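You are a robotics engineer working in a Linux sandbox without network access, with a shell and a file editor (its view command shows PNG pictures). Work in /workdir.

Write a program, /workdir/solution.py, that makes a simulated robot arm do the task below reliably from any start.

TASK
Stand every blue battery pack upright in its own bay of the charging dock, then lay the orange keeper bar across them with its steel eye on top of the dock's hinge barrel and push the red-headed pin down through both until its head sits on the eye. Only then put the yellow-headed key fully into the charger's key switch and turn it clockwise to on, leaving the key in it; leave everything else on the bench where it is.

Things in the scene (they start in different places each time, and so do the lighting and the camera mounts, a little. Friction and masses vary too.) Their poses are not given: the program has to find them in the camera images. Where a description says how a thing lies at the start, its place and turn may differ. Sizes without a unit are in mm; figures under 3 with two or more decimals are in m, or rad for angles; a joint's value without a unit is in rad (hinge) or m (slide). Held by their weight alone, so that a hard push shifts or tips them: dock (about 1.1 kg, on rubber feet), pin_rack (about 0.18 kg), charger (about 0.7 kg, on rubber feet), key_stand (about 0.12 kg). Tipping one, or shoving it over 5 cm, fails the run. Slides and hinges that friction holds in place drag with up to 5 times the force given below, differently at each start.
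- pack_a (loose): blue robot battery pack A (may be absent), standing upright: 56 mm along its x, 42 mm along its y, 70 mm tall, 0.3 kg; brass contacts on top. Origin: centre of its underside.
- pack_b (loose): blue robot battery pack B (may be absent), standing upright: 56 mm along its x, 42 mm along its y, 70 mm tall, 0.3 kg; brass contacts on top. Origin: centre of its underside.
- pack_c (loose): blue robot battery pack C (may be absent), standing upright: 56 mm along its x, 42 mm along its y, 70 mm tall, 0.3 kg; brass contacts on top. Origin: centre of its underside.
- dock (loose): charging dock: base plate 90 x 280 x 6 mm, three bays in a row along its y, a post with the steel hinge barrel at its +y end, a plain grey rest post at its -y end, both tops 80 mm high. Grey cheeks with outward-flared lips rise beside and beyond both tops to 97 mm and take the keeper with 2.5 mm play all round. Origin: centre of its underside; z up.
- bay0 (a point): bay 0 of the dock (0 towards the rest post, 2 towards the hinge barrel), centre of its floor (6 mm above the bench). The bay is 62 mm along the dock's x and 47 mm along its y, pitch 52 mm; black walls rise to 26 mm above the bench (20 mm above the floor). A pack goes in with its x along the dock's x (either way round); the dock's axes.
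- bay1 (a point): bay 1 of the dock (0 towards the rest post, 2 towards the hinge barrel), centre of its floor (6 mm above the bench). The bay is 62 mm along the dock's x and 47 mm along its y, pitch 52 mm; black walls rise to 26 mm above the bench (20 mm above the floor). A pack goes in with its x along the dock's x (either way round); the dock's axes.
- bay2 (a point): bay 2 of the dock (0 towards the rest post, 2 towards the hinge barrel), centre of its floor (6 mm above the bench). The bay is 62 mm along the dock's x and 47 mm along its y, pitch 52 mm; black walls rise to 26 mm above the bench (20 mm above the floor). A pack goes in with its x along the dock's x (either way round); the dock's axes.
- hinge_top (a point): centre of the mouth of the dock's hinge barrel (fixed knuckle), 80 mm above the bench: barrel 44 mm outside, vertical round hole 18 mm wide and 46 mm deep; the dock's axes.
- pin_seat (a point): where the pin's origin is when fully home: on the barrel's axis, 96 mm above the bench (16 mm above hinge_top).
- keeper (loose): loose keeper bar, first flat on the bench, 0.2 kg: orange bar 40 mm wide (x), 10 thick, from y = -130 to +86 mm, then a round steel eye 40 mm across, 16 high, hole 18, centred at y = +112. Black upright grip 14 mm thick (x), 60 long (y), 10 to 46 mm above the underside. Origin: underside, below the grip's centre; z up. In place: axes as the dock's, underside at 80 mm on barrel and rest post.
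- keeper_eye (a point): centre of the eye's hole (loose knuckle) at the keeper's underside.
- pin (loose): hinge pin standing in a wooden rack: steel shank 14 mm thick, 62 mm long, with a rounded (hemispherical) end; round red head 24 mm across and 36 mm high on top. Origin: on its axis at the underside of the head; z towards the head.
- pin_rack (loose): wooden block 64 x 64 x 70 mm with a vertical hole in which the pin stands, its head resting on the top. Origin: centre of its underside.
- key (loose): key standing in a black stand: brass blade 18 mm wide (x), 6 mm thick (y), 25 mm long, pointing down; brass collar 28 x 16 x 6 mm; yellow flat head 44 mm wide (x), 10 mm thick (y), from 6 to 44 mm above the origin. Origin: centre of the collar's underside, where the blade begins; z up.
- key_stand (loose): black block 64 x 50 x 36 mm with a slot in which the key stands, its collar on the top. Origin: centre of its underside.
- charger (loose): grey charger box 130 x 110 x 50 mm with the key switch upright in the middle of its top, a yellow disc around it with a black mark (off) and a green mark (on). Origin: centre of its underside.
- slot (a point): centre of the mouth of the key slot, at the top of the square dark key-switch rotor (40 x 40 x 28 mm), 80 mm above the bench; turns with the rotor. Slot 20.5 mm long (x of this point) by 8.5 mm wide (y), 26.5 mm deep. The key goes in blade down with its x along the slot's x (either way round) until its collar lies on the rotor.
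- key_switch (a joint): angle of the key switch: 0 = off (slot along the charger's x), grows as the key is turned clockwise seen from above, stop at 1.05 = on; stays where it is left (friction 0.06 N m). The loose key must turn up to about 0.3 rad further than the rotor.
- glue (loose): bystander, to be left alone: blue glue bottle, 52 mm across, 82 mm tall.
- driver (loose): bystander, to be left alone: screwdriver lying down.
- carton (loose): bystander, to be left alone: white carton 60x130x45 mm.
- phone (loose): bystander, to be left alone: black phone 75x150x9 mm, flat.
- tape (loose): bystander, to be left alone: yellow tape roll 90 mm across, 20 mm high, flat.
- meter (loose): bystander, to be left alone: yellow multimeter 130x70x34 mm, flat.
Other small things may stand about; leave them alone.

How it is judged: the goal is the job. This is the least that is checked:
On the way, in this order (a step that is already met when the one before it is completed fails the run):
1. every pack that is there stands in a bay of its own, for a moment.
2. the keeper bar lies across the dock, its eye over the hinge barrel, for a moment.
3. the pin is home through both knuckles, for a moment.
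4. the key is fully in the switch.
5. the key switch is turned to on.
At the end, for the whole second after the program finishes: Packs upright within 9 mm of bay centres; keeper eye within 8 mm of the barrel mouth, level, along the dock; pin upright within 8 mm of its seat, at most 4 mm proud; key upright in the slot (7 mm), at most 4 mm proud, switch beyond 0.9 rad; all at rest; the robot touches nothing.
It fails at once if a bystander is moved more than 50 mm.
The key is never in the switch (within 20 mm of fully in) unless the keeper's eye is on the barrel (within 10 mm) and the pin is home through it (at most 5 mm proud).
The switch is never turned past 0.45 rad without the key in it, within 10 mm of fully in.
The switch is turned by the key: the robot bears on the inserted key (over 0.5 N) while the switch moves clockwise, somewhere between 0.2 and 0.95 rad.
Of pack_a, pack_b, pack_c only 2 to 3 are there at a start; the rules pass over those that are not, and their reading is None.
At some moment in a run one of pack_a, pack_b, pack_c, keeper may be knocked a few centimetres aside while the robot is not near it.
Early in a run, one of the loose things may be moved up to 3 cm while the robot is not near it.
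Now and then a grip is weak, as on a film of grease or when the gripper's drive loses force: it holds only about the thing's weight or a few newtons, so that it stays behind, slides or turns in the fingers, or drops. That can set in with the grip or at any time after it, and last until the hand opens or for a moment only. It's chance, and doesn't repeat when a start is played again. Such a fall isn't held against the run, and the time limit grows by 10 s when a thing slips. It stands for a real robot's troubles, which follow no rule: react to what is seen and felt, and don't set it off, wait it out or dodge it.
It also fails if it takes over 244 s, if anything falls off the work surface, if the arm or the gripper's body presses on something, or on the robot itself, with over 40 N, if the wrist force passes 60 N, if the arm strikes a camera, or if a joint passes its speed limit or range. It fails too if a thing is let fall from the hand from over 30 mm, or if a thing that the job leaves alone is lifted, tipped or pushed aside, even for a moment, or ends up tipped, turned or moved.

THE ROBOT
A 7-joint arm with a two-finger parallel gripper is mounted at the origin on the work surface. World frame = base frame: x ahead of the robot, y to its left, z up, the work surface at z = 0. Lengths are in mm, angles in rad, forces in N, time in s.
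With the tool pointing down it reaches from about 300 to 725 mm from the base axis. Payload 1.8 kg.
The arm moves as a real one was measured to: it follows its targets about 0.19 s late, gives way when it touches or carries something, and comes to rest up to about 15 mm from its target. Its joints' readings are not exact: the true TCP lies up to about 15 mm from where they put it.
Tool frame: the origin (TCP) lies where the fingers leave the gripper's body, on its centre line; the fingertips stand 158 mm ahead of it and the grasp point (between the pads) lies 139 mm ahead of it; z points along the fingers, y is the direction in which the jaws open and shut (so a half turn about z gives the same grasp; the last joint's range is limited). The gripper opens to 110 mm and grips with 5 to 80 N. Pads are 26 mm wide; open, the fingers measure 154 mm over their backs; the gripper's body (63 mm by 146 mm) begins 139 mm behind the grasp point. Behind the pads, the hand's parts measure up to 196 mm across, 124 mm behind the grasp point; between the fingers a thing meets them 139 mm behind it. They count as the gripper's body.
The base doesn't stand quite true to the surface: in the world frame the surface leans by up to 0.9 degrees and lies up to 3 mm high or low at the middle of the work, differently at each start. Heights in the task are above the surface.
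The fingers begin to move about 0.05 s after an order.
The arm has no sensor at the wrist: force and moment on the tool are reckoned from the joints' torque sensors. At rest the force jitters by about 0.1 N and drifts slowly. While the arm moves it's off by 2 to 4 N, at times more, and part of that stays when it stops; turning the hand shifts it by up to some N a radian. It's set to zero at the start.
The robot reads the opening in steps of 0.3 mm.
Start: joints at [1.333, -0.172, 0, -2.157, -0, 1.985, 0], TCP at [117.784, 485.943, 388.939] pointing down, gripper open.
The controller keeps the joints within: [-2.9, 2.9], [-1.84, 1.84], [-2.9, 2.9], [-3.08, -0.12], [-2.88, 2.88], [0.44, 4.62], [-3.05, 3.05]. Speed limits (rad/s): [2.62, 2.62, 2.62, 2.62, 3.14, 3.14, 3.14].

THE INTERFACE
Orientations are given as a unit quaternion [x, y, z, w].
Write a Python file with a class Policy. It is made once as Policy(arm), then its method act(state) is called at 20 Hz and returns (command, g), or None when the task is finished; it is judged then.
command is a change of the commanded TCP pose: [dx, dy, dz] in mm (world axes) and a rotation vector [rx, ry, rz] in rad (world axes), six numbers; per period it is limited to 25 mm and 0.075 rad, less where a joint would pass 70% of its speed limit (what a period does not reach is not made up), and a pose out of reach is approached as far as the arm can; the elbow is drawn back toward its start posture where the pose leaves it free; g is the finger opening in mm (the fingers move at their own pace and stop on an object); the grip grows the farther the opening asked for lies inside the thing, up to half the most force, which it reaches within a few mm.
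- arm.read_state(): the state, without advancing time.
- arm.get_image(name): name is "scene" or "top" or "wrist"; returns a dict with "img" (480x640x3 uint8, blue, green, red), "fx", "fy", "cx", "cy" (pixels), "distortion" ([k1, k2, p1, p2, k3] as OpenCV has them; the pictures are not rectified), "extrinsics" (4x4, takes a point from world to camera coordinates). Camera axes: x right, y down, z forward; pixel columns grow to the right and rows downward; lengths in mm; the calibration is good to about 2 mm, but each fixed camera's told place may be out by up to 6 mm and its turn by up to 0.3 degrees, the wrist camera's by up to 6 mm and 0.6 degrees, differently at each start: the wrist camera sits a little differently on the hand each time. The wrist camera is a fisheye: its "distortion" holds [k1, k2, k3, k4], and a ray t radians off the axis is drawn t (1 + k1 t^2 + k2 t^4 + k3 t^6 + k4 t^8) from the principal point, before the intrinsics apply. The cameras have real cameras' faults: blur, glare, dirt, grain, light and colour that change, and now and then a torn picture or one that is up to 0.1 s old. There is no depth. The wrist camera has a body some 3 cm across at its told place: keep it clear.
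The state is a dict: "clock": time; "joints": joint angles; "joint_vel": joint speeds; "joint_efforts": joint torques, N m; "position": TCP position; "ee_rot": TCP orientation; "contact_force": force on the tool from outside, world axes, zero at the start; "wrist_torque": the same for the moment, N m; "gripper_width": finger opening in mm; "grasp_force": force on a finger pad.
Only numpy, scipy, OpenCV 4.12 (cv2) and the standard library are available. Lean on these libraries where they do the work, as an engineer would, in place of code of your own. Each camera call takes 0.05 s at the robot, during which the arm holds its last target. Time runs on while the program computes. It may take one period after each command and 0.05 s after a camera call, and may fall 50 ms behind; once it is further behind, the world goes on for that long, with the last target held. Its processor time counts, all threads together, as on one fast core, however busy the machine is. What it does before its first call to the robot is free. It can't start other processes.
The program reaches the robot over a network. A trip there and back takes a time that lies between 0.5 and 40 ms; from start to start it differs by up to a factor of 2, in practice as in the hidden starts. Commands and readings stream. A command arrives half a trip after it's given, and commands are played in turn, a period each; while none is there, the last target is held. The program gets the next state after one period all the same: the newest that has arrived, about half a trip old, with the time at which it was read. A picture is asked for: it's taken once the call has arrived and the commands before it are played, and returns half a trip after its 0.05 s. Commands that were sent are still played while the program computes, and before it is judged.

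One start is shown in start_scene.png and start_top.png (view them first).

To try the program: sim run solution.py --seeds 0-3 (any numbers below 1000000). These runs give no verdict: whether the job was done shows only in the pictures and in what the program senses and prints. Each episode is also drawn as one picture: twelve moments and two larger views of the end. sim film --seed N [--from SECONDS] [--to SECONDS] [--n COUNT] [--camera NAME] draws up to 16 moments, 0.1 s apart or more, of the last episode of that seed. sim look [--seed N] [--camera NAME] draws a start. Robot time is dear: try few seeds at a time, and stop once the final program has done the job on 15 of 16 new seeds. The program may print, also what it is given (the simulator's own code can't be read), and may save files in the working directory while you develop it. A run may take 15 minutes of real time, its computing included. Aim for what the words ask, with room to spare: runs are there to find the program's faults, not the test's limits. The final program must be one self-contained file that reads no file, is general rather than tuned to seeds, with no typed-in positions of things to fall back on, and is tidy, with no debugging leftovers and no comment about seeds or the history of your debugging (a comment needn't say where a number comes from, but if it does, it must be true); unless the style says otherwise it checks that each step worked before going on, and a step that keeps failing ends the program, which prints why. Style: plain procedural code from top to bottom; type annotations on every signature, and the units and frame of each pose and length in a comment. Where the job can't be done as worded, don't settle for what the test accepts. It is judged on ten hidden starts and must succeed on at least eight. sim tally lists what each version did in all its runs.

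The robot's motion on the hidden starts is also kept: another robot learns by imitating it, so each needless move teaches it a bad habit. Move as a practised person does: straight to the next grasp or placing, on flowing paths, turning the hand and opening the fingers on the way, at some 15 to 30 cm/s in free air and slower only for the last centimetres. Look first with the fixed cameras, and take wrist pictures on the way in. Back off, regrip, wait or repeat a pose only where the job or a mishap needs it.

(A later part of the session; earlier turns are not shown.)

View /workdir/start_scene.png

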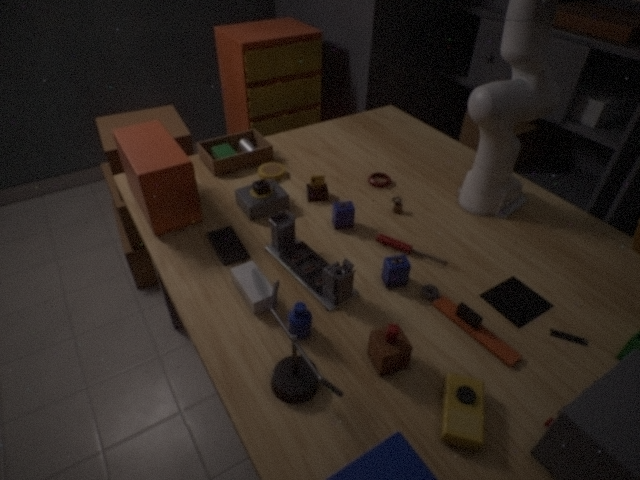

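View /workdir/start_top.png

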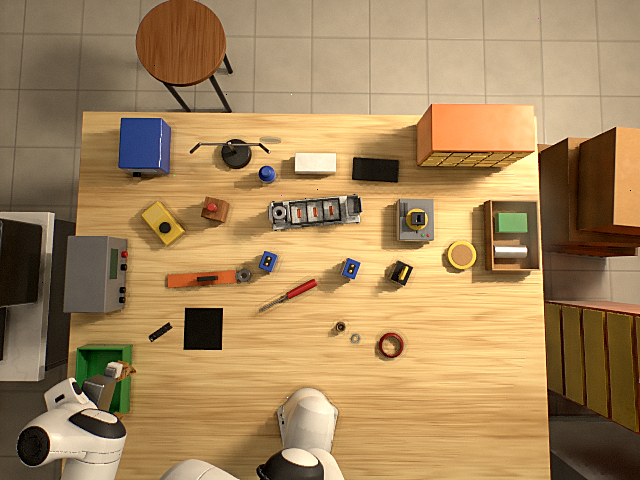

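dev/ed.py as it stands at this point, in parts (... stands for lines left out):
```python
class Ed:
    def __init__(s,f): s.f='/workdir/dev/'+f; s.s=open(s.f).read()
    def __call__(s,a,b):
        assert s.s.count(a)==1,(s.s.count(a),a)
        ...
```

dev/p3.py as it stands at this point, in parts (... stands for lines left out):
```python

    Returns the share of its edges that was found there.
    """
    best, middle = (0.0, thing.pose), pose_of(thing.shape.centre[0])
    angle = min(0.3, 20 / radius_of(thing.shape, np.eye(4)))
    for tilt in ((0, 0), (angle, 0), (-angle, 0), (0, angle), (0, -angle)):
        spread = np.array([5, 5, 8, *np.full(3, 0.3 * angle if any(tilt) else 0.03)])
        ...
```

```bash
cd /workdir && export OMP_NUM_THREADS=1; python3 - <<'E'
import sys; sys.path.insert(0,'/workdir/dev'); from ed import Ed
r=Ed('p3.py')
r("    best, middle = (0.0, thing.pose), pose_of(thing.shape.centre[0])\n","    best = (0.0, thing.pose)\n")
r('''        for tilt in tilts:
            start = nudged(guess @ middle, (0, 0, 0, *tilt, 0)) @ np.linalg.inv(middle)
''','''        face = pose_of(thing.shape.centre[0] + guess[2, :3] * thing.shape.half[0])  # the upper one
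        for tilt in tilts:
            start = nudged(guess @ face, (0, 0, 0, *tilt, 0)) @ np.linalg.inv(face)
''')
r("(0.25 if thing.shape in SMALL else 0.5)","(0.25 if thing.shape in SMALL else 0.45 if tipped else 0.5)")
r('''    spare = 14 if has_fallen else 22  # mm by which they open wider than the thing
    feels = has_fallen and target.shape in SMALL
''','''    feels = has_fallen and target.shape in SMALL
    spare = 14 if feels else 22  # mm by which they open wider than the thing
''')
r("thing.pose @ hand, width + 14, thing)","thing.pose @ hand, width + 18, thing)")
r("(12 if has_fallen else 2.5)","(spare - 6 if has_fallen else 2.5)")
E
sh dev/mk.sh; python3 dev/t16.py | grep -v match; cp dev/clean.py solution.py; sed -n '545,1010p' solution.py
```

```bash
cd /workdir && sleep 15; sed -n '1010,$p' solution.py
```

```text
    locate pack 0.48730471804604286 [-1.  -3.6  6.4 -8.7  2.3 -0.2]
True [-1.   0.2  0. ] 41.60453804902971
    locate pack 0.5142706730658073 [ 1.5  0.3 15.5 -0.2 -0.  -1.4]
True [-1.  0. -0.] 50.093482372948145
    locate pack 0.47590743801452146 [  2.3  -5.2  19.8 -16.7  -0.3  -0.5]
True [-1.   0.3 -0. ] 53.72186060909913
    locate pack 0.5814892372343119 [0.1 0.6 7.1 0.  0.4 0.3]
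True [-1.  0.  0.] 41.790281465073676
    name: str
    shape: Shape
    period: float  # rad, the turn about the vertical after which it looks the same
    pose: Array
    covariance: Array = field(default_factory=lambda: np.diag(UNSEEN ** 2))  # of the pose; mm, rad
    seen_from: Array | None = None  # pose of the TCP at the last wrist picture that showed it


@dataclass
class Robot:
    """All that the program keeps from one period to the next. Six-vectors are along world axes."""
    arm: Any
    state: dict
    hand: Array  # pose of the TCP, as read
    path: Array  # pose of the TCP on the planned path
    commanded: Array  # pose of the TCP, as commanded
    opening: float  # mm, as commanded
    velocity: Array = field(default_factory=lambda: np.zeros(6))  # mm/s, rad/s: of TIP on the path
    trail: list[tuple[float, Array]] = field(default_factory=list)  # TIP's recent times and poses
    behind: Array = field(default_factory=lambda: np.zeros(6))  # mm, rad: error beyond the lag
    trim: Array = field(default_factory=lambda: np.zeros(6))  # mm, rad: that error's integral
    lead: Array = field(default_factory=lambda: np.zeros(6))  # mm, rad: the whole correction for it
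    drive: Array = field(default_factory=lambda: np.zeros(7))  # -1 to 1: which way each joint goes
    mount: Array = field(default_factory=lambda: np.eye(4))  # wrist camera's pose, tool frame
    told_mount: Array = field(default_factory=lambda: np.eye(4))  # the same, as the arm tells it
    things: list[Thing] = field(default_factory=list)  # all but the one in the hand
    background: Picture | None = None  # the first top picture, with the packs and keeper hidden
    held: Thing | None = None  # its pose is in the tool frame
    held_width: float = 0.0  # mm
    load: float = 0.0  # N, the weight in the hand
    offsets: list[Array] = field(default_factory=list)  # mm, wrist camera's fixes less the top's
    bench_z: float = 0.0  # mm, where the wrist camera last saw the bench under the dock


# ------------------------------------------------------------------------------- the servo

PERIOD = 0.05  # s
TIP = pose_of((0, 0, 170))  # tool frame: the point that the servo keeps on its path
FLANGE = (0, 0, -83.5)  # mm, tool frame
# Per joint: link length (mm), offset (mm) and twist (rad), in modified Denavit-Hartenberg form.
LINKS = ((0, 333, 0), (0, 0, -np.pi / 2), (0, 316, np.pi / 2), (82.5, 0, np.pi / 2),
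         (-82.5, 384, -np.pi / 2), (0, 0, np.pi / 2), (88, 0, np.pi / 2))
# The arm acts as if its joints and its flange hung from their targets on springs, against dry
# friction and a steady torque; in N, m and rad.
JOINT_SPRINGS = np.array([32, 24, 40, 20, 28, 20, 8])
FLANGE_SPRINGS = np.repeat([380, 13.4], 3)
FRICTION = np.array([0.55, 1.0, 0.4, 0.75, 0.7, 0.5, 0.33])
STEADY_TORQUE = np.array([0.3, -0.9, 0, 0.36, 0, 0.11, -0.05])
ELBOW_RETURN = 0.75  # 1/s
LAGS = np.array([0.143, 0.198, 0.242, 0.297])  # s: the arm is at the mean of the path so long ago
INTEGRAL_GAIN = np.repeat([2.1, 1.5], 3)  # 1/s
MOST_TRIM = np.repeat([30, 0.1], 3)  # mm, rad
MOST_JOINT_SPEED = np.repeat([1.3, 1.7], (4, 3))  # rad/s, short of where commands get clipped


def tcp_pose(state: dict) -> Array:
    """The TCP's pose in a state."""
    return pose_of(state["position"], Rotation.from_quat(state["ee_rot"]).as_rotvec())


def jacobian_at(joints: Array, point: Array) -> Array:
    """Shift (mm) of a point that moves with the hand, and the hand's turn (rad), per joint rad."""
    frame, frames = np.eye(4), []
    for (length, offset, twist), angle in zip(LINKS, joints):
        frame = frame @ pose_of((length, 0, 0), (twist, 0, 0))
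        frame = frame @ pose_of((0, 0, offset), (0, 0, angle))
        frames.append(frame[:3, 2:].T)
    axes, origins = np.swapaxes(frames, 0, 1)
    return np.c_[np.cross(axes, point - origins), axes].T


def path_correction(robot: Robot, firmness: Any) -> Array:
    """What to add to the path (mm, rad) for the error that the arm's lag does not explain."""
    now, tip = robot.state["clock"], robot.path @ TIP
    robot.trail = [entry for entry in robot.trail if entry[0] > now - 0.6] or [(now - 1, tip)]
    times, offsets = zip(*((time, difference(tip, pose)) for time, pose in robot.trail))
    lag = np.array([np.interp(now - LAGS, times, axis).mean() for axis in np.transpose(offsets)])
    robot.behind = difference(robot.hand @ TIP, nudged(tip, lag))
    calm = 1 / (1 + (np.linalg.norm(lag * (1, 1, 0.3, 0, 0, 100)) / 10) ** 2)
    error = calm * firmness * robot.behind
    growth = INTEGRAL_GAIN * error - 0.3 * (1 - calm) * robot.trim
    robot.trim = np.clip(robot.trim + PERIOD * growth, -MOST_TRIM, MOST_TRIM)
    return robot.trim + 0.3 * error


def friction_correction(robot: Robot, at_tip: Array, motion: Array) -> Array:
    """What to add to the path (mm, rad) so that load and friction let this motion of TIP happen.

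    `at_tip` is the Jacobian at TIP.
    """
    joints = robot.state["joints"]
    at_flange = jacobian_at(joints, apply(robot.hand, FLANGE)) / np.repeat([1000, 1], 3)[:, None]
    inverse = np.linalg.pinv(at_tip)
    elbow = -(np.eye(7) - inverse @ at_tip)[2] * joints[2] * ELBOW_RETURN * PERIOD
    reversal = np.clip((inverse @ motion + elbow) / 0.003, -0.7, 0.7)
    robot.drive = np.clip(robot.drive + reversal, -1, 1)
    torque = FRICTION * robot.drive + STEADY_TORQUE + at_flange[2] * robot.load
    stiffness = np.diag(JOINT_SPRINGS) + at_flange.T * FLANGE_SPRINGS @ at_flange
    return at_tip @ np.linalg.solve(stiffness, torque)


def step(robot: Robot, velocity: Any, firmness: Any = 1.0) -> Steps:
    """Advance the path a period, speeding up toward this velocity (mm/s, rad/s), and command it.

    `firmness`, 0 to 1 for all six axes or for each, is how hard the arm is held to the path.
    """
    at_tip = jacobian_at(robot.state["joints"], apply(robot.hand, TIP[:3, 3]))
    haste = np.abs(np.linalg.pinv(at_tip) @ velocity / MOST_JOINT_SPEED).max()
    change = velocity / max(haste, 1) - robot.velocity
    for axes, most in ((np.s_[:2], 36), (np.s_[2:3], 40), (np.s_[3:], 0.2)):
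        robot.velocity[axes] += change[axes] / max(1, np.linalg.norm(change[axes]) / most)
    lead = path_correction(robot, firmness)
    friction = friction_correction(robot, at_tip, robot.velocity * PERIOD + lead - robot.lead)
    tip = nudged(robot.path @ TIP, robot.velocity * PERIOD)
    robot.path, robot.lead = tip @ np.linalg.inv(TIP), lead
    robot.trail.append((robot.state["clock"], tip))
    command = difference(robot.commanded, nudged(tip, lead + friction) @ np.linalg.inv(TIP))
    command /= max(1, np.linalg.norm(command[:3]) / 24, np.linalg.norm(command[3:]) / 0.072)
    robot.commanded = nudged(robot.commanded, command)
    yield command, robot.opening
    robot.hand = tcp_pose(robot.state)
    has_closed = robot.state["gripper_width"] < robot.held_width - 4
    if robot.held and has_closed and robot.state["grasp_force"] < 3:
        name = let_go(robot).name
        raise Mishap(f"the {name} slipped out of the fingers")


def pause(robot: Robot, periods: int) -> Steps:
    """Bring the path to rest for some periods."""
    for _ in range(periods):
        yield from step(robot, np.zeros(6), 0.0)


def relax(robot: Robot) -> None:
    """Restart the path from where the hand is, so that it stops pushing."""
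    robot.path, robot.trail, robot.velocity = robot.hand.copy(), [], np.zeros(6)


def let_go(robot: Robot) -> Thing:
    """Order the fingers open, and count their thing among those on the bench, where it is now."""
    thing, robot.held, robot.load = robot.held, None, 0.0
    robot.opening = robot.held_width + 22
    thing.pose, thing.seen_from = robot.hand @ thing.pose, robot.hand
    robot.things.append(thing)
    return thing


# -------------------------------------------------------------------------------- looking

# Spreads (mm, rad) of a pose: from one look to the next, and in the fingers (tool frame).
TRACKED = np.array([4, 4, 4, 0.012, 0.012, 0.025])
SLIPPED = np.array([1.5, 0.7, 8, 0.005, 0.06, 0.005])
# Windows (x, y, half size along x, along y; mm) that together cover what the arm can reach.
REACH = [(470, y, 290, 195) for y in (-380, 0, 380)]
FINGERTIPS = 158.0  # mm, tool z
SMALL = (PIN, KEY)  # shapes with few edges and little to tell their distance by


def fixed_picture(robot: Robot, name: str) -> Picture:
    """A picture from the camera of this name, at its told pose."""
    shot = robot.arm.get_image(name)
    robot.state = robot.arm.read_state()
    robot.hand = tcp_pose(robot.state)
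    return picture_of(shot, np.linalg.inv(shot["extrinsics"]))


def wrist_picture(robot: Robot) -> tuple[Picture, Array]:
    """A wrist picture and the TCP's pose when it was taken."""
    picture = fixed_picture(robot, "wrist")
    hand = picture.camera @ np.linalg.inv(robot.told_mount)
    picture.camera = hand @ robot.mount
    hide_hand(picture, hand, robot.state["gripper_width"])
    return picture, hand


def surroundings(robot: Robot, hand: Array, pose: Array, skip: Thing) -> Scene:
    """The other things near a pose and in the hand, which has its TCP at `hand`."""
    scene = [(thing.shape, thing.pose) for thing in robot.things if thing is not skip
             and np.linalg.norm(outline(thing.shape, thing.pose) - pose[:3, 3], axis=1).min() < 130]
    if robot.held and robot.held is not skip:
        scene.append((robot.held.shape, hand @ robot.held.pose))
    return scene


def is_vacant(robot: Robot, pose: Array, thing: Thing) -> bool:
    """Whether no other thing of this thing's kind is known to be at this pose."""
    middle = pose_of(thing.shape.centre[0])
    return all(apart(other.pose @ middle, pose @ middle) > 30 for other in robot.things
               if other is not thing and other.name == thing.name)


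def survey(picture: Picture, thing: Thing, windows: list, count: int) -> list[tuple[float, Array]]:
    """Places in the windows that look like the thing, best first: (score up to 2, pose).

    It is tried at its present height and tilt, turned up to half its period either way.
    """
    radius = radius_of(thing.shape, thing.pose)
    cell = 3 + radius / 20
    turns, stride = np.linspace(-thing.period / 2, thing.period / 2,
                                int(thing.period * radius / cell / 2.4), False, True)
    matches = []
    for x, y, *window in windows:
        centred = thing.pose.copy()
        centred[:2, 3] = x, y
        matches += search(picture, thing.shape, centred, window, turns, cell, count)
    matches = [match for match in matches if 260 < np.linalg.norm(match[1][:2, 3]) < 780]
    found, finer = [], stride * np.array([-0.4, 0, 0.4])
    spread = np.array([5, 5, 2, 0.003, 0.003, 0.1])
    for _, rough in sorted(matches, key=lambda match: -match[0])[:count]:
        for score, pose in search(picture, thing.shape, rough, (cell, cell), finer, cell / 2):
            pose, _, share = fit(picture, thing.shape, pose, [], spread, 4)
            if all(apart(pose, other) > 30 for _, other in found):
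                found.append((score + share, pose))
    return sorted(found, key=lambda match: -match[0])


def acquire(robot: Robot, thing: Thing, picture: Picture, hand: Array,
            thorough: bool) -> tuple[Array, Array, float]:
    """As `fit`, for a thing that may have been moved some centimetres since it was last seen."""
    others, spread = surroundings(robot, hand, thing.pose, thing), TRACKED * (1, 1, 2, 1, 1, 2)
    best = fit(picture, thing.shape, thing.pose, others, spread)
    masked = replace(picture, clear=picture.clear.copy())
    if robot.held:
        hide(masked, outline(robot.held.shape, hand @ robot.held.pose))
    if thorough:
        probe = replace(thing, period=min(thing.period, np.pi))
        matches = survey(masked, probe, [(*thing.pose[:2, 3], 80, 80)], 2)
    else:
        cell = 2 + radius_of(thing.shape, thing.pose) / 60
        matches = search(masked, thing.shape, thing.pose, (65, 65), np.zeros(1), cell, 2)
    starts = [pose for score, pose in matches if score > 0.45 and is_vacant(robot, pose, thing)]
    if starts and (thorough or apart(starts[0], best[0]) > 3):
        return max(best, fit(picture, thing.shape, starts[0], others, spread), key=lambda f: f[2])
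    return best


def share_offset(robot: Robot, thing: Thing, pose: Array) -> None:
    """Shift what only a fixed camera has seen by what the wrist camera finds such things off."""
    before = np.median(robot.offsets or [np.zeros(3)], axis=0)
    robot.offsets.append(np.clip(before + (pose - thing.pose)[:3, 3], -20, 20))
    for other in robot.things:
        if other.seen_from is None:
            other.pose[:3, 3] += np.median(robot.offsets, axis=0) - before


def track(robot: Robot, thing: Thing, picture: Picture, hand: Array, misses: int | None) -> bool:
    """Refine the thing's pose from a wrist picture; whether the picture showed it.

    `misses` counts the pictures that have failed to show it on this approach; None once one has.
    """
    if misses is None:
        others = surroundings(robot, hand, thing.pose, thing)
        pose, covariance, share = fit(picture, thing.shape, thing.pose, others, TRACKED)
    else:
        pose, covariance, share = acquire(robot, thing, picture, hand, misses % 2 == 1)
    is_new = thing.seen_from is None or apart(pose, thing.pose) > 10
    least = 0.12 if thing.shape in SMALL else 0.25
    if share < (0.4 if is_new and thing.shape is not DOCK else least):
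        return False
    if thing.seen_from is None:
        share_offset(robot, thing, pose)
    if is_new:
        thing.pose, thing.covariance = pose, np.diag(UNSEEN ** 2)
    else:
        # The joints' errors change with the arm's posture, and with them where the thing seems.
        moved = difference(thing.seen_from, hand)
        drift = 0.02 * np.linalg.norm(moved[:3]) + 2 * np.linalg.norm(moved[3:]) + 0.2
        thing.covariance = thing.covariance + np.diag(np.repeat([drift, drift / 250], 3) ** 2)
    # A picture may be a little old, which puts the thing off along the camera's motion.
    smear = 0.03 * jacobian_at(robot.state["joints"], pose[:3, 3]) @ robot.state["joint_vel"]
    noise = 3 * covariance + np.outer(smear, smear) + np.diag(np.repeat([0.3, 0.002], 3) ** 2)
    gain = thing.covariance @ np.linalg.inv(thing.covariance + noise)
    thing.pose = nudged(thing.pose, gain @ difference(thing.pose, pose))
    thing.covariance = (np.eye(6) - gain) @ thing.covariance
    thing.seen_from = hand
    if thing.shape is DOCK:
        robot.bench_z = thing.pose[2, 3]
    return True


def track_held(robot: Robot, picture: Picture, hand: Array) -> None:
    """Take up the held thing's new pose if it has slid or turned in the fingers."""
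    held, in_tool = robot.held, replace(picture, camera=robot.mount)
    others = [(shape, np.linalg.inv(hand) @ pose)
              for shape, pose in surroundings(robot, hand, hand @ held.pose, held)]
    pose, covariance, share = fit(in_tool, held.shape, held.pose, others, SLIPPED, 9)
    noticeable = np.maximum(3 * np.sqrt(np.diag(covariance)), (3, 3, 5, 0.1, 0.06, 0.1))
    if share < 0.5 or (np.abs(difference(held.pose, pose)) > noticeable).any():
        pads = pose_of((0, 0, FINGERTIPS - 13))
        for slide, swing in ((15, 0), (30, 0), (3, -0.2), (3, 0.2), (3, -0.4), (3, 0.4)):
            start = nudged(pads, (0, 0, slide, 0, swing, 0)) @ np.linalg.inv(pads) @ held.pose
            other = fit(in_tool, held.shape, start, others, SLIPPED * (2, 1, 1, 1, 2, 1), 9)
            if other[2] > share + 0.05:
                pose, _, share = other
    if share > 0.5 and (np.abs(difference(held.pose, pose)) > noticeable).any():
        held.pose = pose


def locate(robot: Robot, thing: Thing, picture: Picture, hand: Array, guesses: list,
           tipped: bool = False) -> bool:
    """Take the thing's pose from a wrist picture, near one of these poses; whether it is there.

    With `tipped`, the thing may also lean on something.
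    """
    best = (0.0, thing.pose)
    angle = min(0.3, 20 / radius_of(thing.shape, np.eye(4)))
    tilts = [(0, 0)] + tipped * [tilt for size in angle * np.array([1, -1, 2, -2])
                                 for tilt in ((size, 0), (0, size))]
    for guess in guesses:
        others = surroundings(robot, hand, guess, thing)
        face = pose_of(thing.shape.centre[0] + guess[2, :3] * thing.shape.half[0])  # the upper one
        for tilt in tilts:
            start = nudged(guess @ face, (0, 0, 0, *tilt, 0)) @ np.linalg.inv(face)
            spread = np.array([5, 5, 8, *np.full(3, 0.4 * angle if any(tilt) else 0.02)])
            pose, _, share = fit(picture, thing.shape, start, others, spread, 9)
            share = (share - 0.08 * any(tilt)) * (colour_match(picture, thing.shape, pose) > 0.8)
            best = max(best, (share, pose), key=lambda match: match[0])
    if best[0] < (0.25 if thing.shape in SMALL else 0.45 if tipped else 0.5):
        return False
    thing.pose, thing.covariance, thing.seen_from = best[1], np.diag(UNSEEN ** 2), hand
    return True


def hole_contrast(picture: Picture, dock: Array) -> float:
    """How much darker than a ring around it the barrel's hole is, if the dock has this pose."""
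    angle = np.linspace(0, 2 * np.pi, 16, endpoint=False)
    circle = np.c_[np.cos(angle), np.sin(angle), 0 * angle]
    centres = np.array([[(x, HINGE_Y + y, 80)] for x in (-2, 0, 2) for y in (-2, 0, 2)])
    hole, ring = (sample(picture.image, project(picture, apply(dock, centres + radius * circle)))
                  for radius in (4, 15))
    return float((np.percentile(ring[..., 0], 25, axis=1) - hole[..., 0].mean(axis=1)).max())


def switch_angle(robot: Robot, charger: Thing, key: Thing) -> float | None:
    """The key switch's angle (rad) in a wrist picture, if that shows it."""
    picture, _ = wrist_picture(robot)
    over = [(KEY, key.pose)]
    case, _, _ = fit(picture, CASE, charger.pose, [(ROTOR, key.pose), *over],
                     np.array([5, 5, 4, 0.008, 0.008, 0.1]), 12)
    spread = np.array([0.7, 0.7, 0.7, 0.002, 0.002, 0.15])
    fits = [fit(picture, ROTOR, case @ turned(-angle), [(CASE, case), *over], spread, 5)
            for angle in (0.1, 0.45, 0.75, 1.05)]
    rotor, _, share = max(fits, key=lambda result: result[2])
    return wrapped(yaw_of(case) - yaw_of(rotor)) if share > 0.3 else None


# --------------------------------------------------------------------------------- moving

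CRUISE = 280.0  # mm/s
TURN_RATE = 1.25  # rad/s
TWIST_LIMIT = 2.85  # rad between the hand's heading and its bearing from the base
DOWN = pose_of(turn=(np.pi, 0, 0))  # the hand's axes when it points down at heading 0
UP = np.array([0, 0, 1.0, 0, 0, 0])  # velocity of 1 mm/s
FIRM = 20.0  # N on a pad; a grip with less is weak


def twist_of(hand: Array) -> float:
    """The hand's heading less its bearing from the base (rad): about minus the last joint."""
    x, y, _ = apply(hand, FLANGE)
    return wrapped(np.arctan2(hand[0, 1], -hand[1, 1]) - np.arctan2(y, x))


def heading_of(hand: Array) -> float:
    """The hand's heading (rad), with the whole turns that the last joint's range gives it."""
    x, y, _ = apply(hand, FLANGE)
    return twist_of(hand) + np.arctan2(y, x)


def skyline(robot: Robot, start: Array, end: Array, margin: float) -> float:
    """The height (mm above the bench) of the tallest known thing within `margin` mm of a track."""
    line = np.linspace(start[:2], end[:2], 25)
    corners = np.vstack([outline(thing.shape, thing.pose) for thing in robot.things])
    near = np.linalg.norm(corners[:, None, :2] - line, axis=2).min(axis=1) < margin
    return max(corners[near, 2] - robot.bench_z, default=0.0)


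def clearance(robot: Robot, hand: Array, opening: float, skip: Thing) -> float:
    """The least distance (mm, below 0 inside) of the hand at a pose from the other known things."""
    points = [(x, side * (opening / 2 + y), z) for side in (-1, 1) for x in (-13, 0, 13)
              for z in range(158, 20, -8) for y in (1, min(5 + 0.42 * (158 - z), 45))]
    points += [(x, y, z) for x in (-32, 32) for y in range(-98, 99, 28) for z in (15, -40)]
    points = apply(hand, [*points, robot.mount[:3, 3] + (20, 0, 15)])
    gaps = [np.abs(apply(np.linalg.inv(thing.pose), points)[:, None] - thing.shape.centre)
            - thing.shape.half for thing in robot.things if thing is not skip]
    return min(gap.max(axis=2).min() for gap in gaps)


def pace(distance: float, top: float, braking: float = 500) -> float:
    """The signed speed, up to `top`, from which a signed distance is closed smoothly."""
    return np.sign(distance) * min(top, np.sqrt(2 * braking * abs(distance)), 5 * abs(distance))


def toward(robot: Robot, goal: Array) -> tuple[Array, Array]:
    """What the path has left to cover (mm, rad) to a pose of the TCP, and the velocity for it."""
    turn = np.array([0, 0, 0, 0, 0, heading_of(goal) - heading_of(robot.path)])
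    left = difference(robot.path, nudged(goal, -turn)) + turn
    left[:3] = ((goal - robot.path) @ TIP)[:3, 3]
    angle, distance = np.linalg.norm(left[3:]), np.linalg.norm(left[:2])
    spin = pace(angle, TURN_RATE, 2.5) * unit(left[3:])
    if twist_of(robot.path) * np.sign(spin[2]) > TWIST_LIMIT + 0.05:
        spin[2] = 0
    # A long turn sets the pace, so that the hand does not arrive early and wait for it.
    top = np.clip(1.3 * TURN_RATE * distance / max(angle, 1e-3), 110, CRUISE)
    return left, np.r_[pace(distance, top, 450) * unit(left[:2]), pace(left[2], 220), spin]


def height_over(robot: Robot, goal: Array) -> float:
    """How far (mm) the hand is above a pose of the TCP."""
    return float(((robot.hand - goal) @ TIP)[2, 3])


def lift(robot: Robot, rise: float) -> Steps:
    """Go straight up until the path has risen by this much (mm); it is still moving at the end."""
    top = robot.path[2, 3] + rise
    while robot.path[2, 3] < top:
        yield from step(robot, 150 * UP)


def climb(robot: Robot, goal: Array, least: float) -> Steps:
    """Rise clear of the things around, curving toward a pose of the TCP as soon as there is room.

    Returns the height at which to cross over, in mm above the goal and at least `least`.
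    """
    points = outline(robot.held.shape, robot.held.pose) if robot.held else np.zeros((0, 3))
    points = np.vstack([points, [(x, y, FINGERTIPS) for x in (-13, 13) for y in (-60, 60)]])
    points = np.vstack([(points - TIP[:3, 3]) @ pose[:3, :3].T for pose in (robot.path, goal)])
    base, radius = robot.bench_z - points[:, 2].min(), np.linalg.norm(points[:, :2], axis=1).max()
    start, end = (robot.path @ TIP)[:3, 3], (goal @ TIP)[:3, 3]
    crossing = max(base + max(skyline(robot, start, end, radius + 30), 82) + 20, end[2] + least)
    free = min(base + max(skyline(robot, start, start, radius + 10), 45), crossing - 22)
    is_far = np.linalg.norm(toward(robot, goal)[0] * (1, 1, 0, 50, 50, 50)) > 18
    while is_far and (height := (robot.path @ TIP)[2, 3]) < crossing - 6:
        velocity = toward(robot, goal)[1] * np.interp(height, (free, crossing), (0, 1))
        velocity[2] = pace(crossing + 6 - height, 220)
        yield from step(robot, velocity)
    return crossing - end[2]


def travel(robot: Robot, goal: Array) -> Steps:
    """Go to a pose of the TCP that is clear of the things."""
    yield from climb(robot, goal, 0)
    for _ in range(int(4 / PERIOD)):
        yield from step(robot, toward(robot, goal)[1])
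        if np.linalg.norm(difference(robot.hand, goal) * (1, 1, 1, 100, 100, 100)) < 15:
            return


def in_view(robot: Robot, thing: Thing) -> bool:
    """Whether the wrist camera has the thing in front of it, beyond the fingers."""
    x, y, z = apply(np.linalg.inv(robot.hand @ robot.mount), thing.pose[:3, 3])
    return z > 0 and abs(x) < 0.5 * z and -0.7 * z < y < 0.1 * z


def approach(robot: Robot, target: Thing | None, goal: Callable[[], Array], funnel: tuple,
             lever: float, speed: float, opening: float) -> Steps:
    """Cross over and come down toward `goal()`, a pose of the TCP, watching the target on the way.

    `funnel` pairs how well the hand must be lined up (mm) with how low it may then come (mm above
    the goal); its heading counts at a radius of `lever` mm. This ends at the funnel's first
    height, going down at `speed` mm/s, and returns the force reading there (N, world axes).
    """
    errors, heights = zip(*funnel)
    mouth = heights[0]
    crossing = yield from climb(robot, goal(), heights[-1] + 10)
    robot.opening = opening
    rest = calm = first = robot.state["contact_force"]
```

```text
    rest = calm = first = robot.state["contact_force"]
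    since_look, misses, seen, sure, waited = 5, 0, 0, target is None, 0.0
    for _ in range(int(12 / PERIOD)):
        aim = goal()
        left, velocity = toward(robot, aim)
        off = left + robot.behind
        miss = np.linalg.norm(off[:2]) + lever * abs(off[5]) + 30 * np.linalg.norm(left[3:5])
        height = -left[2]
        waited += PERIOD * (height < mouth + 6)
        if sure and height < mouth + 4 and miss < errors[0] * (1 + waited):
            return rest
        floor = np.interp(miss, (*errors, 45), (*heights, crossing))
        if not sure:
            floor = max(floor, mouth + 12 if seen else heights[-1])
        elif floor < mouth + 1:
            floor -= 8
        most = np.interp(height - mouth, (0, 14, 70), (speed, speed + 10, 150))
        velocity[2] = -max(pace(height - floor, most), 0)
        if miss < errors[-1] and sure:  # joints that keep moving do not stick
            velocity[2] = min(velocity[2], -pace(height - mouth, 15))
        elif miss > 20 and height < floor - 8:
            velocity[2] = pace(floor - height, 120)
        yield from step(robot, velocity)

        force = robot.state["contact_force"]
        if force[2] - calm[2] > 9 or np.linalg.norm(force - first) > 22:
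            relax(robot)
            raise Mishap("the hand ran into something")
        rest, calm = rest + 0.25 * (force - rest), calm + 0.06 * (force - calm)

        # A look from afar, one on arriving, and a last one from just above the mouth.
        since_look += 1
        if sure or since_look < 5:
            continue
        distance = np.linalg.norm(left[:2])
        is_close = (apart(robot.hand @ TIP, aim @ TIP) < 10
                    and height_over(robot, aim) < mouth + 42)
        if is_close or distance < 25 and seen < 2 or (
                distance < 150 and not seen and in_view(robot, target)):
            picture, hand = wrist_picture(robot)
            if robot.held and robot.held.shape not in SMALL:
                track_held(robot, picture, hand)
            if track(robot, target, picture, hand, None if seen else misses):
                sure = seen > 0 and is_close and apart(goal() @ TIP, aim @ TIP) < 6
                seen += 1
            else:
                misses += distance < 25
            if misses > 4:
                raise Mishap(f"the {target.name} is not where it was")
            since_look = 0
    raise Mishap("the hand could not be lined up")


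def press_home(robot: Robot, goal: Array, depth: float, rest: Array) -> Steps:
    """Push the held thing down to a pose of the TCP, `depth` mm below the mouth that takes it.

    The hand gives way sideways, and wriggles if the thing catches. Returns whether it was felt to
    bottom where it should; `rest` is the force reading (N, world axes) in free air.
    """
    touched, firm, caught_at, caught = False, 0, np.inf, 0.0
    for _ in range(int(8 / PERIOD)):
        force, height = robot.state["contact_force"] - rest, height_over(robot, goal)
        touched, is_low = touched or force[2] > 3.5, height < 4.5
        firm = firm + 1 if force[2] > 4.5 and is_low else 0
        if is_low or height < caught_at - 2.5:
            caught_at, caught = height if force[2] > 3.5 and not is_low else np.inf, 0.0
        caught += PERIOD * np.isfinite(caught_at)
        if firm >= 3 or height < -10 or caught > 2:
            relax(robot)
            if height > depth / 2:
                raise Mishap(f"the {robot.held.name} caught {height:.0f} mm short of its place")
            return firm >= 3 and robot.state["grasp_force"] > FIRM
        left, velocity = toward(robot, goal)
        if caught > 0.1:  # criss-cross; friction lets the thing follow by about a third
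            sweep = 8 * np.sin(2 * np.pi * (caught - 0.1) / np.array([1.7, 0.7]))
            velocity[:2] = 12 * (left[:2] + (goal @ robot.held.pose)[:2, :2] @ sweep)
        elif touched:
            velocity[:2] = 4 * np.clip(np.linalg.norm(force[:2]) - 1, 0, 4) * unit(force[:2])
        elif height > depth:
            rest = rest + 0.1 * force
        # Slow at the mouths and at the bottom, quicker between them in a deep hole.
        speed = np.interp(-left[2], (0, 10, 36, 46), (32, 70, 70, 32)) if depth > 40 else 34
        push = 4.5 if caught and height > depth / 2 else 10
        velocity[2] = -np.clip(8 * (push - force[2]), -20, speed)
        yield from step(robot, velocity, (1 - touched) * np.array([1, 1, 0.3, 1, 1, 1]))
    raise Mishap(f"the {robot.held.name} would not go down")


# ------------------------------------------------------------------- picking and placing

@dataclass(frozen=True)
class Part:
    """How a loose thing is handled. Lengths are in mm, in its own frame."""
    shape: Shape
    weight: float  # N
    width: float  # between the pads
    jaws: float  # rad, the hand's heading less the part's
    tips: float  # z to which the fingertips reach down
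    top: float  # z of what the fingers pass on their way there
    pull: float  # how far it has to be drawn straight up out of its holder
    lever: float  # radius at which its heading matters in its place
    funnel: tuple  # for `approach` to its place; the first height is 3 above the mouth
    fallen: tuple  # poses, over a point of the bench, in which it may lie after a fall


def lying(height: float, roll: float, slope: float = 0.0) -> Array:
    """The pose of a thing on its side: its origin's height (mm), turn about and slope of its z."""
    return pose_of((0, 0, height), (0, np.pi / 2 - slope, 0)) @ turned(roll)


PACK_PART = Part(PACK, 3.0, 56, np.pi / 2, 36, 71, 0, 30, ((1.5, 23), (6, 50), (9, 85)),
                 (lying(21, np.pi / 2), lying(28, 0)))
KEEPER_PART = Part(KEEPER, 2.0, 14, np.pi / 2, 16, 46, 0, 120, ((2.5, 20), (12, 35)),
                   (pose_of((0, 0, 85)),))
PIN_PART = Part(PIN, 1.0, 24, 0, 7, 36, 62, 0, ((2, 65), (12, 80)),
                (lying(12, np.pi / 2, 0.07),))
KEY_PART = Part(KEY, 0.4, 10, 0, 12, 44, 25, 12, ((1, 28), (10, 42)),
                (lying(8.5, np.pi / 2, -0.07), lying(22, 0)))

# A thing on its side is taken by a hand that leans this far (rad) from the vertical, and stood up
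# by leaning the rest of a right angle the other way.
LEAN = 0.7


def hand_at(pose: Array, tips: float, turn: float) -> Array:
    """The TCP's pose with the fingertips at z = `tips` (mm) of a pose, turned (rad) about its z."""
    pose = pose @ pose_of((0, 0, tips))
    pose = upright(pose) if pose[2, 2] > np.cos(0.1) else pose
    return pose @ turned(turn) @ DOWN @ pose_of((0, 0, -FINGERTIPS))


def easiest(robot: Robot, hands: list[Array], then: list[Array]) -> int:
    """Which of these poses of the TCP takes the least turning, there and on to its next pose."""
    now = heading_of(robot.path)
    return int(np.argmin([
        (heading_of(hand) - now) ** 2 + (heading_of(hand) - heading_of(after)) ** 2
        + 1e3 * (max(abs(twist_of(hand)), abs(twist_of(after))) > TWIST_LIMIT)
        for hand, after in zip(hands, then)]))


def grip(robot: Robot, target: Thing, goal: Callable[[], Array], width: float, depth: float,
         has_fallen: bool = False) -> Steps:
    """Bring the fingers to `goal()`, `depth` mm down a thing `width` mm wide, and close them.

    At a small thing that has fallen they feel for the bench, around the goal's height.
    """
    feels = has_fallen and target.shape in SMALL
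    spare = 14 if feels else 22  # mm by which they open wider than the thing
    funnel = ((spare / 5.5, depth + (8 if feels else 2)), (12, depth + 22))
    lever = width / 2 + 20 + 120 * np.linalg.norm(goal()[:2, 2])  # a leaning hand swings wider
    rest = yield from approach(robot, target, goal, funnel, lever, 65, width + spare)
    aim = goal()
    for _ in range(int(3 / PERIOD)):
        velocity = toward(robot, aim)[1]
        velocity[2] = -35 if feels else max(1.4 * velocity[2], -75)
        yield from step(robot, velocity)
        height, push = height_over(robot, aim), robot.state["contact_force"][2] - rest[2]
        if feels and (height < -12 or height < 12 and push > 4):
            relax(robot)
            aim = robot.path
            break
        if height < 4 and not feels:
            break
        if push > 7:
            relax(robot)
            raise Mishap("the fingers came down on something")
    robot.opening = max(width - 10, 0)
    for _ in range(12):
        yield from step(robot, toward(robot, aim)[1], float(robot.state["grasp_force"] < 1))
        if robot.state["grasp_force"] > 30:
            break
    robot.held_width = robot.state["gripper_width"]
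    if not -6 < robot.held_width - width < (spare - 6 if has_fallen else 2.5):
        robot.opening = width + spare
        raise Mishap(f"the fingers closed to {robot.held_width:.0f} mm instead of {width:.0f}")


def hold(robot: Robot, thing: Thing, part: Part, pose: Array) -> Thing:
    """Count the part that this thing is, or has in it, as held at a pose in the tool frame."""
    if thing.shape is part.shape:
        robot.things.remove(thing)
    robot.held, robot.load = replace(thing, shape=part.shape, pose=pose), part.weight
    return robot.held


def pick(robot: Robot, thing: Thing, part: Part, seat: Array) -> Steps:
    """Grip a standing part from above, as suits the pose it is bound for; returns it as held."""
    turns = part.jaws + np.arange(0, 2 * np.pi, np.pi / 12 if part is PIN_PART else np.pi)
    # All but the keeper can go in either way round, so the grip does not tie the hand's heading.
    in_hand = turns if part is KEEPER_PART else np.full(len(turns), part.jaws)
    choice = easiest(robot, [hand_at(thing.pose, part.tips, turn) for turn in turns],
                     [hand_at(seat, part.tips, turn) for turn in in_hand])
    yield from grip(robot, thing, lambda: hand_at(thing.pose, part.tips, turns[choice]),
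                    part.width, part.top - part.tips)
    # The pads have centred the part and squared it up.
    middle = pose_of((0, 0, part.tips + 12))
    position = (np.linalg.inv(robot.hand) @ thing.pose @ middle)[:3, 3] * (1, 0, 1)
    pose = pose_of(position) @ DOWN @ turned(-in_hand[choice]) @ np.linalg.inv(middle)
    return hold(robot, thing, part, pose)


def fallen_grips(part: Part, pose: Array) -> list[tuple[Array, float]]:
    """Grips for a part on its side at this pose: (TCP's pose in the part's frame, width in mm).

    The best come first. They lean over its top; the others only serve to shift it.
    """
    roll = np.pi / 2 * round(np.arctan2(-pose[2, 1], -pose[2, 0]) / (np.pi / 2))
    thick, wide, long = np.abs(part.shape.half[0] @ turned(roll)[:3, :3])  # mm, half of each
    middle = pose_of(part.shape.centre[0], (0, 0, roll))
    ways = [(LEAN, 0, wide), (0, 0, wide), (0, np.pi, wide)]
    ways += [(0, turn, long) for turn in (-np.pi / 2, np.pi / 2) if part is PACK_PART]
    grips = []
    for lean, turn, half in ways:
        for down in (2 * thick,) if part.shape in SMALL else (36, 14):  # mm below its top
            beyond = (down - thick - PAD_HALF * np.sin(lean)) / np.cos(lean)
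            hand = (middle @ pose_of((0, 0, 8 * np.sin(lean)), (0, lean - np.pi / 2, 0))
                    @ turned(turn) @ DOWN @ pose_of((0, 0, beyond - FINGERTIPS)))
            grips.append((hand, 2 * half))
    return grips


def is_workable(hand: Array) -> bool:
    """Whether the arm takes a leaning hand to this pose of the TCP with room to spare."""
    flange = apply(hand, FLANGE)[:2]
    outward = hand[:2, 2] @ unit(flange)  # pointing along the forearm, the wrist would be singular
    return 290 < np.linalg.norm(flange) < 720 and abs(twist_of(hand)) < 2.6 and outward < 0.4


def pick_fallen(robot: Robot, thing: Thing, part: Part) -> Steps:
    """Grip a part that lies on its side, in the best way there is room for; returns it as held."""
    grips = fallen_grips(part, thing.pose)
    merits = [min(clearance(robot, thing.pose @ hand, width + 18, thing), 1) - 0.3 * rank
              - 100 * (not is_workable(thing.pose @ hand))
              for rank, (hand, width) in enumerate(grips)]
    hand, width = grips[int(np.argmax(merits))]
    if max(merits) < -7:
        raise Failure(f"the {thing.name} has fallen where the fingers cannot get at it")
    depth = np.ptp(outline(part.shape, thing.pose)[:, 2])
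    yield from grip(robot, thing, lambda: thing.pose @ hand, width, depth, True)
    if part.shape in SMALL:  # it lies on what the fingers have come down on
        tips = apply(robot.hand, [(x, 0, FINGERTIPS) for x in (-PAD_HALF, PAD_HALF)])
        thing.pose[2, 3] += tips[:, 2].min() - outline(part.shape, thing.pose)[:, 2].min()
    pose = np.linalg.inv(hand)
    pose[:3, 3] += difference(pose, np.linalg.inv(robot.hand) @ thing.pose)[:3] * (1, 0, 1)
    return hold(robot, thing, part, pose)


def draw_out(robot: Robot, part: Part) -> Steps:
    """Lift the held part out of its holder; let go again if the grip is weak while it is low."""
    start = robot.hand[2, 3]
    while robot.path[2, 3] < start + max(part.pull, 38):
        if robot.state["grasp_force"] < FIRM and robot.hand[2, 3] < start + 8:
            name = let_go(robot).name
            raise Mishap(f"the grip on the {name} went weak")
        yield from step(robot, 150 * UP)


def place(robot: Robot, part: Part, target: Thing, seat: Array, aside: Any) -> Steps:
    """Put the held part into its seat, a pose in the target's frame; whether it was felt to bottom.

    It is aimed `aside` (mm, target's frame) of where the pictures put the seat.
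    """
    def goal() -> Array:
        """The TCP's pose with the part in its seat."""
        return upright(target.pose @ pose_of(aside) @ seat) @ np.linalg.inv(robot.held.pose)

    rest = yield from approach(robot, target, goal, part.funnel, part.lever, 32, robot.opening)
    felt = yield from press_home(robot, goal(), part.funnel[0][1] - 3, rest)
    return felt


def set_down(robot: Robot, part: Part, resting: Array) -> Steps:
    """Put the held part on the bench at this pose, by feel, and let go of it.

    All but the keeper are turned so that a hand that leans, now or at the next grip, has room.
    """
    held = robot.held
    turns = [0] if part is KEEPER_PART else np.arange(0, 2 * np.pi, np.pi / 6)
    poses = [nudged(resting, (0, 0, 0, 0, 0, turn)) for turn in turns]
    goals = [pose @ np.linalg.inv(held.pose) for pose in poses]
    leaning = goals if resting[2, 2] > 0.7 else [
        pose @ fallen_grips(part, pose)[0][0] for pose in poses]
    merits = [min(clearance(robot, hand, 80, held), 25) / 5 - 100 * (not is_workable(hand))
              - abs(heading_of(goal) - heading_of(robot.path)) - 100 * (not is_workable(goal))
              for goal, hand in zip(goals, leaning)]
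    goal = goals[int(np.argmax(merits))]
    rest = yield from approach(robot, None, lambda: goal, ((5, 50), (12, 70)), 0, 40, robot.opening)
    for _ in range(int(3 / PERIOD)):
        yield from step(robot, np.r_[toward(robot, goal)[1][:2], -35, 0, 0, 0])
< truncated lines 290-306 >
...  errors = apart(thing.pose, seat), (thing.pose - seat)[2, 3], radius_of(thing.shape, seat) * skew
    return bool(max(errors) < within and thing.pose[2, 2] > np.cos(0.12))


def is_seated(robot: Robot, thing: Thing, seat: Array, felt: bool) -> bool:
    """Whether a thing just let go of is in the seat at this pose, by a picture or else as felt."""
    is_seen = locate(robot, thing, *wrist_picture(robot), [thing.pose])
    return sits_at(thing, seat, 12 if felt else 7) if is_seen else felt


def right_way_round(picture: Picture, shape: Shape, pose: Array) -> Array:
    """The pose of a fallen pin or key, turned about its head to where its shank or blade shows."""
    head = pose_of(shape.centre[0])
    poses = [nudged(pose @ head, (0, 0, 0, 0, 0, turn)) @ np.linalg.inv(head)
             for turn in np.arange(0, 2 * np.pi, np.pi if shape is PIN else np.pi / 2)]
    return max(poses, key=lambda pose: colour_match(picture, shape, pose, -1))


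def stray(robot: Robot, picture: Picture, windows: list, part: Part, home: Thing) -> Thing | None:
    """What in the windows looks most like a lost part, standing as at `home` or fallen over."""
    probes = [replace(home, pose=upright(home.pose))]
    probes += [Thing(home.name, part.shape, 2 * np.pi, nudged(pose, robot.bench_z * UP))
               for pose in part.fallen]
    known = [(thing.shape, thing.pose) for thing in robot.things if thing is not home]
    eye, hue = picture.camera[:3, 3], unit(OPPONENT @ part.shape.colour[0])
    best, least = None, 0.7
    for probe in probes:
        for score, pose in survey(picture, probe, windows, 6):
            sight = unit(apply(pose, part.shape.centre[:1]) - eye)
            (distance,), (colour,) = cast_all(known, eye, sight)
            is_known = unit(OPPONENT @ colour) @ hue > 0.97 or not is_vacant(robot, pose, home)
            if is_known or colour_match(picture, part.shape, pose) < 0.8:
                continue
            if probe.shape is not part.shape:
                score -= 0.6  # a holder looks much the same without its part
            else:  # what has been there from the start is something else, like the screwdriver
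                before = search(robot.background, part.shape, pose, (15, 15), np.zeros(1), 3)
                score -= sum(3 * max(likeness - 0.35, 0) for likeness, _ in before)
            if probe.shape in SMALL:
                pose = right_way_round(picture, part.shape, pose)
                score += 3 * sum(colour_match(picture, part.shape, pose, i) - 0.93 for i in (0, -1))
                if np.isfinite(distance):  # it lies on a known thing
                    rise = eye[2] + distance * sight[0, 2] - robot.bench_z
                    pose = pose_of(sight[0] * rise / sight[0, 2]) @ pose
            if score > least:
                best, least = replace(probe, pose=pose, period=home.period), score
    return best


def find_again(robot: Robot, thing: Thing, part: Part, home: Thing, guesses: list) -> Steps:
    """Look for a part that is not in the hand: at the guessed poses, then around, then all over.

    `home` is the part as it was found at first, with its holder. Returns what to pick next.
    """
    guesses = [pose for pose in guesses if apart(pose, thing.pose) < 25]
    x, y = thing.pose[:2, 3]
    if thing.shape is part.shape:
        robot.things.remove(thing)
    # First from where the hand is; then each view has the fingers hide another piece of the bench.
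    for back in (None, 30, 110, 0, 70):
        if back is not None:
            above = pose_of((x, y, robot.bench_z), (0, 0, heading_of(robot.path)))
            yield from travel(robot, hand_at(above @ pose_of((-back, 0, 0)), 170, 0))
            robot.opening = 110
        yield from pause(robot, 5)
        picture, hand = wrist_picture(robot)
        found = replace(thing, shape=part.shape)
        if not (guesses and locate(robot, found, picture, hand, guesses)):
            if back is None:
                continue
            found = stray(robot, picture, [(x, y, 190, 190)], part, home)
            if found is None:
                hint = stray(robot, fixed_picture(robot, "top"), REACH, part, home)
                x, y = hint.pose[:2, 3] if hint else (x, y)
                continue
            if found.shape is not part.shape:
                home.pose = found.pose
                return home
            is_large, sight = part.shape not in SMALL, (picture.camera - found.pose)[:3, 3]
            raised = [pose_of(sight * 22 / sight[2]) @ found.pose] * is_large
            if not locate(robot, found, picture, hand, [found.pose, *raised], is_large):
                x, y = found.pose[:2, 3]
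                continue
        if home.shape is not part.shape and sits_at(found, home.pose):
            return home
        robot.things.append(found)
        return found
    raise Failure(f"the {home.name} is nowhere to be seen in a pose in which it can be picked up")


# -------------------------------------------------------------------------------- the job

# Where to aim beside a seat (mm, its owner's frame) after so many failures to get into it.
SHIFTS = ((0, 0, 0), (0, 0, 0), (2, 0, 0), (0, 2, 0), (-2, 0, 0), (0, -2, 0))
TRIES = 10


def report(robot: Robot, mishap: Mishap) -> None:
    """Print what went wrong, and when."""
    print(f"{robot.state['clock']:.1f} s: {mishap}.")


def install(robot: Robot, home: Thing, part: Part, target: Thing, seat: Array,
            vacated: Thing) -> Steps:
    """Move a part from `home` to its seat, a pose in the target's frame, and return it.

    A key that is felt to go fully into its seat stays in the hand. A part that falls over can be
    set down for a new grip where `vacated` stood at first.
    """
    thing, left_at, trouble, placings = home, [], None, 0
    on_rim = pose_of((0, 0, min(part.funnel[0][1] - 5, 46)))
    for _ in range(TRIES):
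        try:
            if trouble and robot.held:
                yield from lift(robot, 25)
            elif trouble:
                guesses = [*left_at, target.pose @ seat, target.pose @ seat @ on_rim]
                thing = yield from find_again(robot, thing, part, home, guesses)
                if sits_at(thing, target.pose @ seat):
                    return thing
            if not robot.held:
                left_at, taken = [], thing
                if thing.pose[2, 2] > 0.7:
                    thing = yield from pick(robot, thing, part, target.pose @ seat)
                else:
                    thing = yield from pick_fallen(robot, thing, part)
                left_at, placings = [taken.pose], 0
                yield from draw_out(robot, part)
            # The bays have no room for a leaning hand; and what keeps catching may have slid.
            is_leaning, is_flat = thing.pose[2, 2] > np.array([-0.8, -0.25])
            if is_flat or part.shape not in SMALL and (is_leaning or placings > 2):
                resting = upright(vacated.pose)
                if is_flat:
                    lies = max(part.fallen, key=lambda pose: abs(pose[2, :2] @ taken.pose[2, :2]))
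                    resting = resting @ lies @ pose_of(-part.shape.centre[0])
                yield from set_down(robot, part, resting)
                left_at = [thing.pose]
                continue
            placings += 1
            felt = yield from place(robot, part, target, seat, SHIFTS[(placings - 1) % len(SHIFTS)])
            felt = felt and not is_leaning  # its pose in a leaning hand is too rough to go by
            if part is KEY_PART and felt:
                return thing
            yield from release(robot)
            if is_seated(robot, thing, target.pose @ seat, felt):
                return thing
            raise Mishap(f"the {thing.name} is not properly in its place")
        except Mishap as mishap:
            report(robot, mishap)
            trouble = mishap
    raise Failure(f"the {home.name} could not be put in its place; at the last try {trouble}")


def key_angle(off: Array, heading: float) -> float:
    """How far clockwise (rad) a key at this heading, either way round, is from its pose at off."""
    return wrapped(yaw_of(off) - heading - 0.6, np.pi) + 0.6


def turn_key(robot: Robot, off: Array) -> Steps:
    """Turn the held key clockwise to its stop; `off` is its pose at off. Whether that was felt."""
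    torques, angle = [], 0.0
    zero = heading_of(robot.hand) + key_angle(off, heading_of(robot.hand))
    for _ in range(int(5 / PERIOD)):
        velocity = -20 * UP * (len(torques) < 5)
        velocity[5] = -np.interp(zero - heading_of(robot.path), (0.95, 1.25, 1.42), (0.95, 0.35, 0))
        yield from step(robot, velocity, 0.0)
        angle = zero - heading_of(robot.hand)
        torques.append(robot.state["wrist_torque"][2])
        if angle > 1.34 or angle > 1.1 and torques[-1] - min(torques[-6:]) > 0.15:
            break
    relax(robot)
    return 1.1 < angle <= 1.34 and robot.state["grasp_force"] > FIRM


def switch_on(robot: Robot, key: Thing, charger: Thing, seat: Array) -> Steps:
    """Turn the key, which is in its seat (a pose, charger's frame), to on and let go of it."""
    charger.shape, angle = CASE, 0.0
    for _ in range(4):
        felt = False
        try:
            if not robot.held:
                there = seat @ turned(-angle)
                yield from grip(robot, charger,
                                lambda: hand_at(charger.pose @ there, KEY_PART.tips, 0),
                                KEY_PART.width, KEY_PART.top - KEY_PART.tips)
                key = hold(robot, key, KEY_PART, np.linalg.inv(robot.hand) @ charger.pose @ there)
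            felt = yield from turn_key(robot, charger.pose @ seat)
            yield from release(robot)
        except Mishap as mishap:
            report(robot, mishap)
            yield from lift(robot, 20)
        seen = switch_angle(robot, charger, key)
        if felt if seen is None else seen > 0.97:
            return
        # The key has some play in its slot, and a weak grip may have turned further than it.
        angle = key_angle(charger.pose @ seat, yaw_of(key.pose))
        angle = angle if seen is None else min(angle, seen + 0.2)
        report(robot, Mishap("the switch is not on yet"))
    raise Failure("the switch could not be turned on")


def calibrate_wrist(robot: Robot) -> None:
    """Find how the wrist camera sits on the hand, which has to be at rest."""
    for _ in range(4):
        shot = robot.arm.get_image("wrist")
        robot.told_mount = np.linalg.inv(shot["extrinsics"] @ robot.hand)
        robot.mount, share = wrist_mount(shot, robot.told_mount, robot.state["gripper_width"])
        if share > 0.3:
            return
    raise Failure("the wrist camera does not show the fingers")


def find(robot: Robot, pictures: tuple, name: str, shape: Shape, period: float,
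         height: float) -> Thing:
    """Find a thing, its origin `height` mm above the bench, in the first picture that shows it."""
    thing, score = Thing(name, shape, period, np.eye(4)), 0.0
    for picture in pictures:
        for match, pose in survey(picture, replace(thing, pose=pose_of((0, 0, height))), REACH, 3):
            if match > score and all(apart(pose, other.pose) > 40 for other in robot.things):
                score, thing.pose = match, pose
        if score > 0.95:
            break
    if score < 0.75:
        raise Failure(f"the {name} cannot be found")
    robot.things.append(thing)
    return thing


def find_packs(robot: Robot, top: Picture, scene: Picture) -> list[Thing]:
    """Find the packs in the top picture, and in the other if glare may have hidden one."""
    packs, has_glare = [], np.mean(top.image[..., 0] > 188) > 0.05
    for picture, least in ((top, 1.15), (scene, 0.68)):
        for score, pose in survey(picture, Thing("pack", PACK, np.pi, np.eye(4)), REACH, 4):
            is_new = all(apart(pose, other.pose) > 40 for other in robot.things)
            if score > least and is_new and len(packs) < len(BAY_Y):
                packs.append(Thing("pack", PACK, np.pi, pose))
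                robot.things.append(packs[-1])
        if len(packs) >= (3 if has_glare else 2):
            break
    if len(packs) < 2:
        raise Failure("fewer than two packs can be found")
    return packs


def handier(target: Thing, seat: Array, turn: float, most: float) -> Array:
    """A seat (pose, target's frame), half turned if a hand at `turn` to it twists over `most`."""
    return seat @ turned(np.pi * (abs(twist_of(hand_at(target.pose @ seat, 0, turn))) > most))


def job(robot: Robot) -> Steps:
    """The whole task. Heights and seats are in mm, in the frame of the dock or the slot."""
    calibrate_wrist(robot)
    pictures = fixed_picture(robot, "top"), fixed_picture(robot, "scene")
    dock = find(robot, pictures, "dock", DOCK, 2 * np.pi, 0)
    dock.pose = max(dock.pose, dock.pose @ turned(np.pi),
                    key=lambda pose: hole_contrast(pictures[0], pose))
    charger = find(robot, pictures, "charger", CHARGER, 2 * np.pi, 80)
    keeper = find(robot, pictures, "keeper", KEEPER, 2 * np.pi, 0)
    packs = find_packs(robot, *pictures)
    key = find(robot, pictures, "key", STAND, np.pi, 36)
    pin = find(robot, pictures, "pin", RACK, np.pi / 2, 70)
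    robot.background = pictures[0]
    for thing in (keeper, *packs):
        hide(robot.background, outline(thing.shape, thing.pose))

    for y in BAY_Y[:len(packs)]:
        pack = min(packs, key=lambda pack: apart(pack.pose, robot.hand))
        packs.remove(pack)
        bay = handier(dock, pose_of((0, y, 6)), PACK_PART.jaws, 2.4)
        yield from install(robot, pack, PACK_PART, dock, bay, pack)
    yield from install(robot, keeper, KEEPER_PART, dock, pose_of((0, 0, 80)), keeper)
    hinge = handier(dock, pose_of((0, HINGE_Y, 96)), 0, 2.0)
    yield from install(robot, pin, PIN_PART, dock, hinge, keeper)
    slot = handier(charger, np.eye(4), -0.65, np.pi / 2)
    key = yield from install(robot, key, KEY_PART, charger, slot, keeper)
    yield from switch_on(robot, key, charger, slot)
    yield from lift(robot, 45)
    yield from pause(robot, 8)
    print(f"{robot.state['clock']:.1f} s: done.")


class Policy:
    """Hands out the job's commands, one for each state."""

    def __init__(self, arm: Any) -> None:
        self.arm, self.robot, self.steps = arm, None, None

    def act(self, state: dict) -> Command | None:
        """The next command, or None when the job is done or cannot go on."""
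        if self.robot is None:
            hand = tcp_pose(state)
            self.robot = Robot(self.arm, state, hand, hand.copy(), hand.copy(),
                               state["gripper_width"])
            self.steps = job(self.robot)
        self.robot.state = state
        try:
            return next(self.steps, None)
        except Failure as failure:
            print(f"Stopped: {failure}.")
            return None
```

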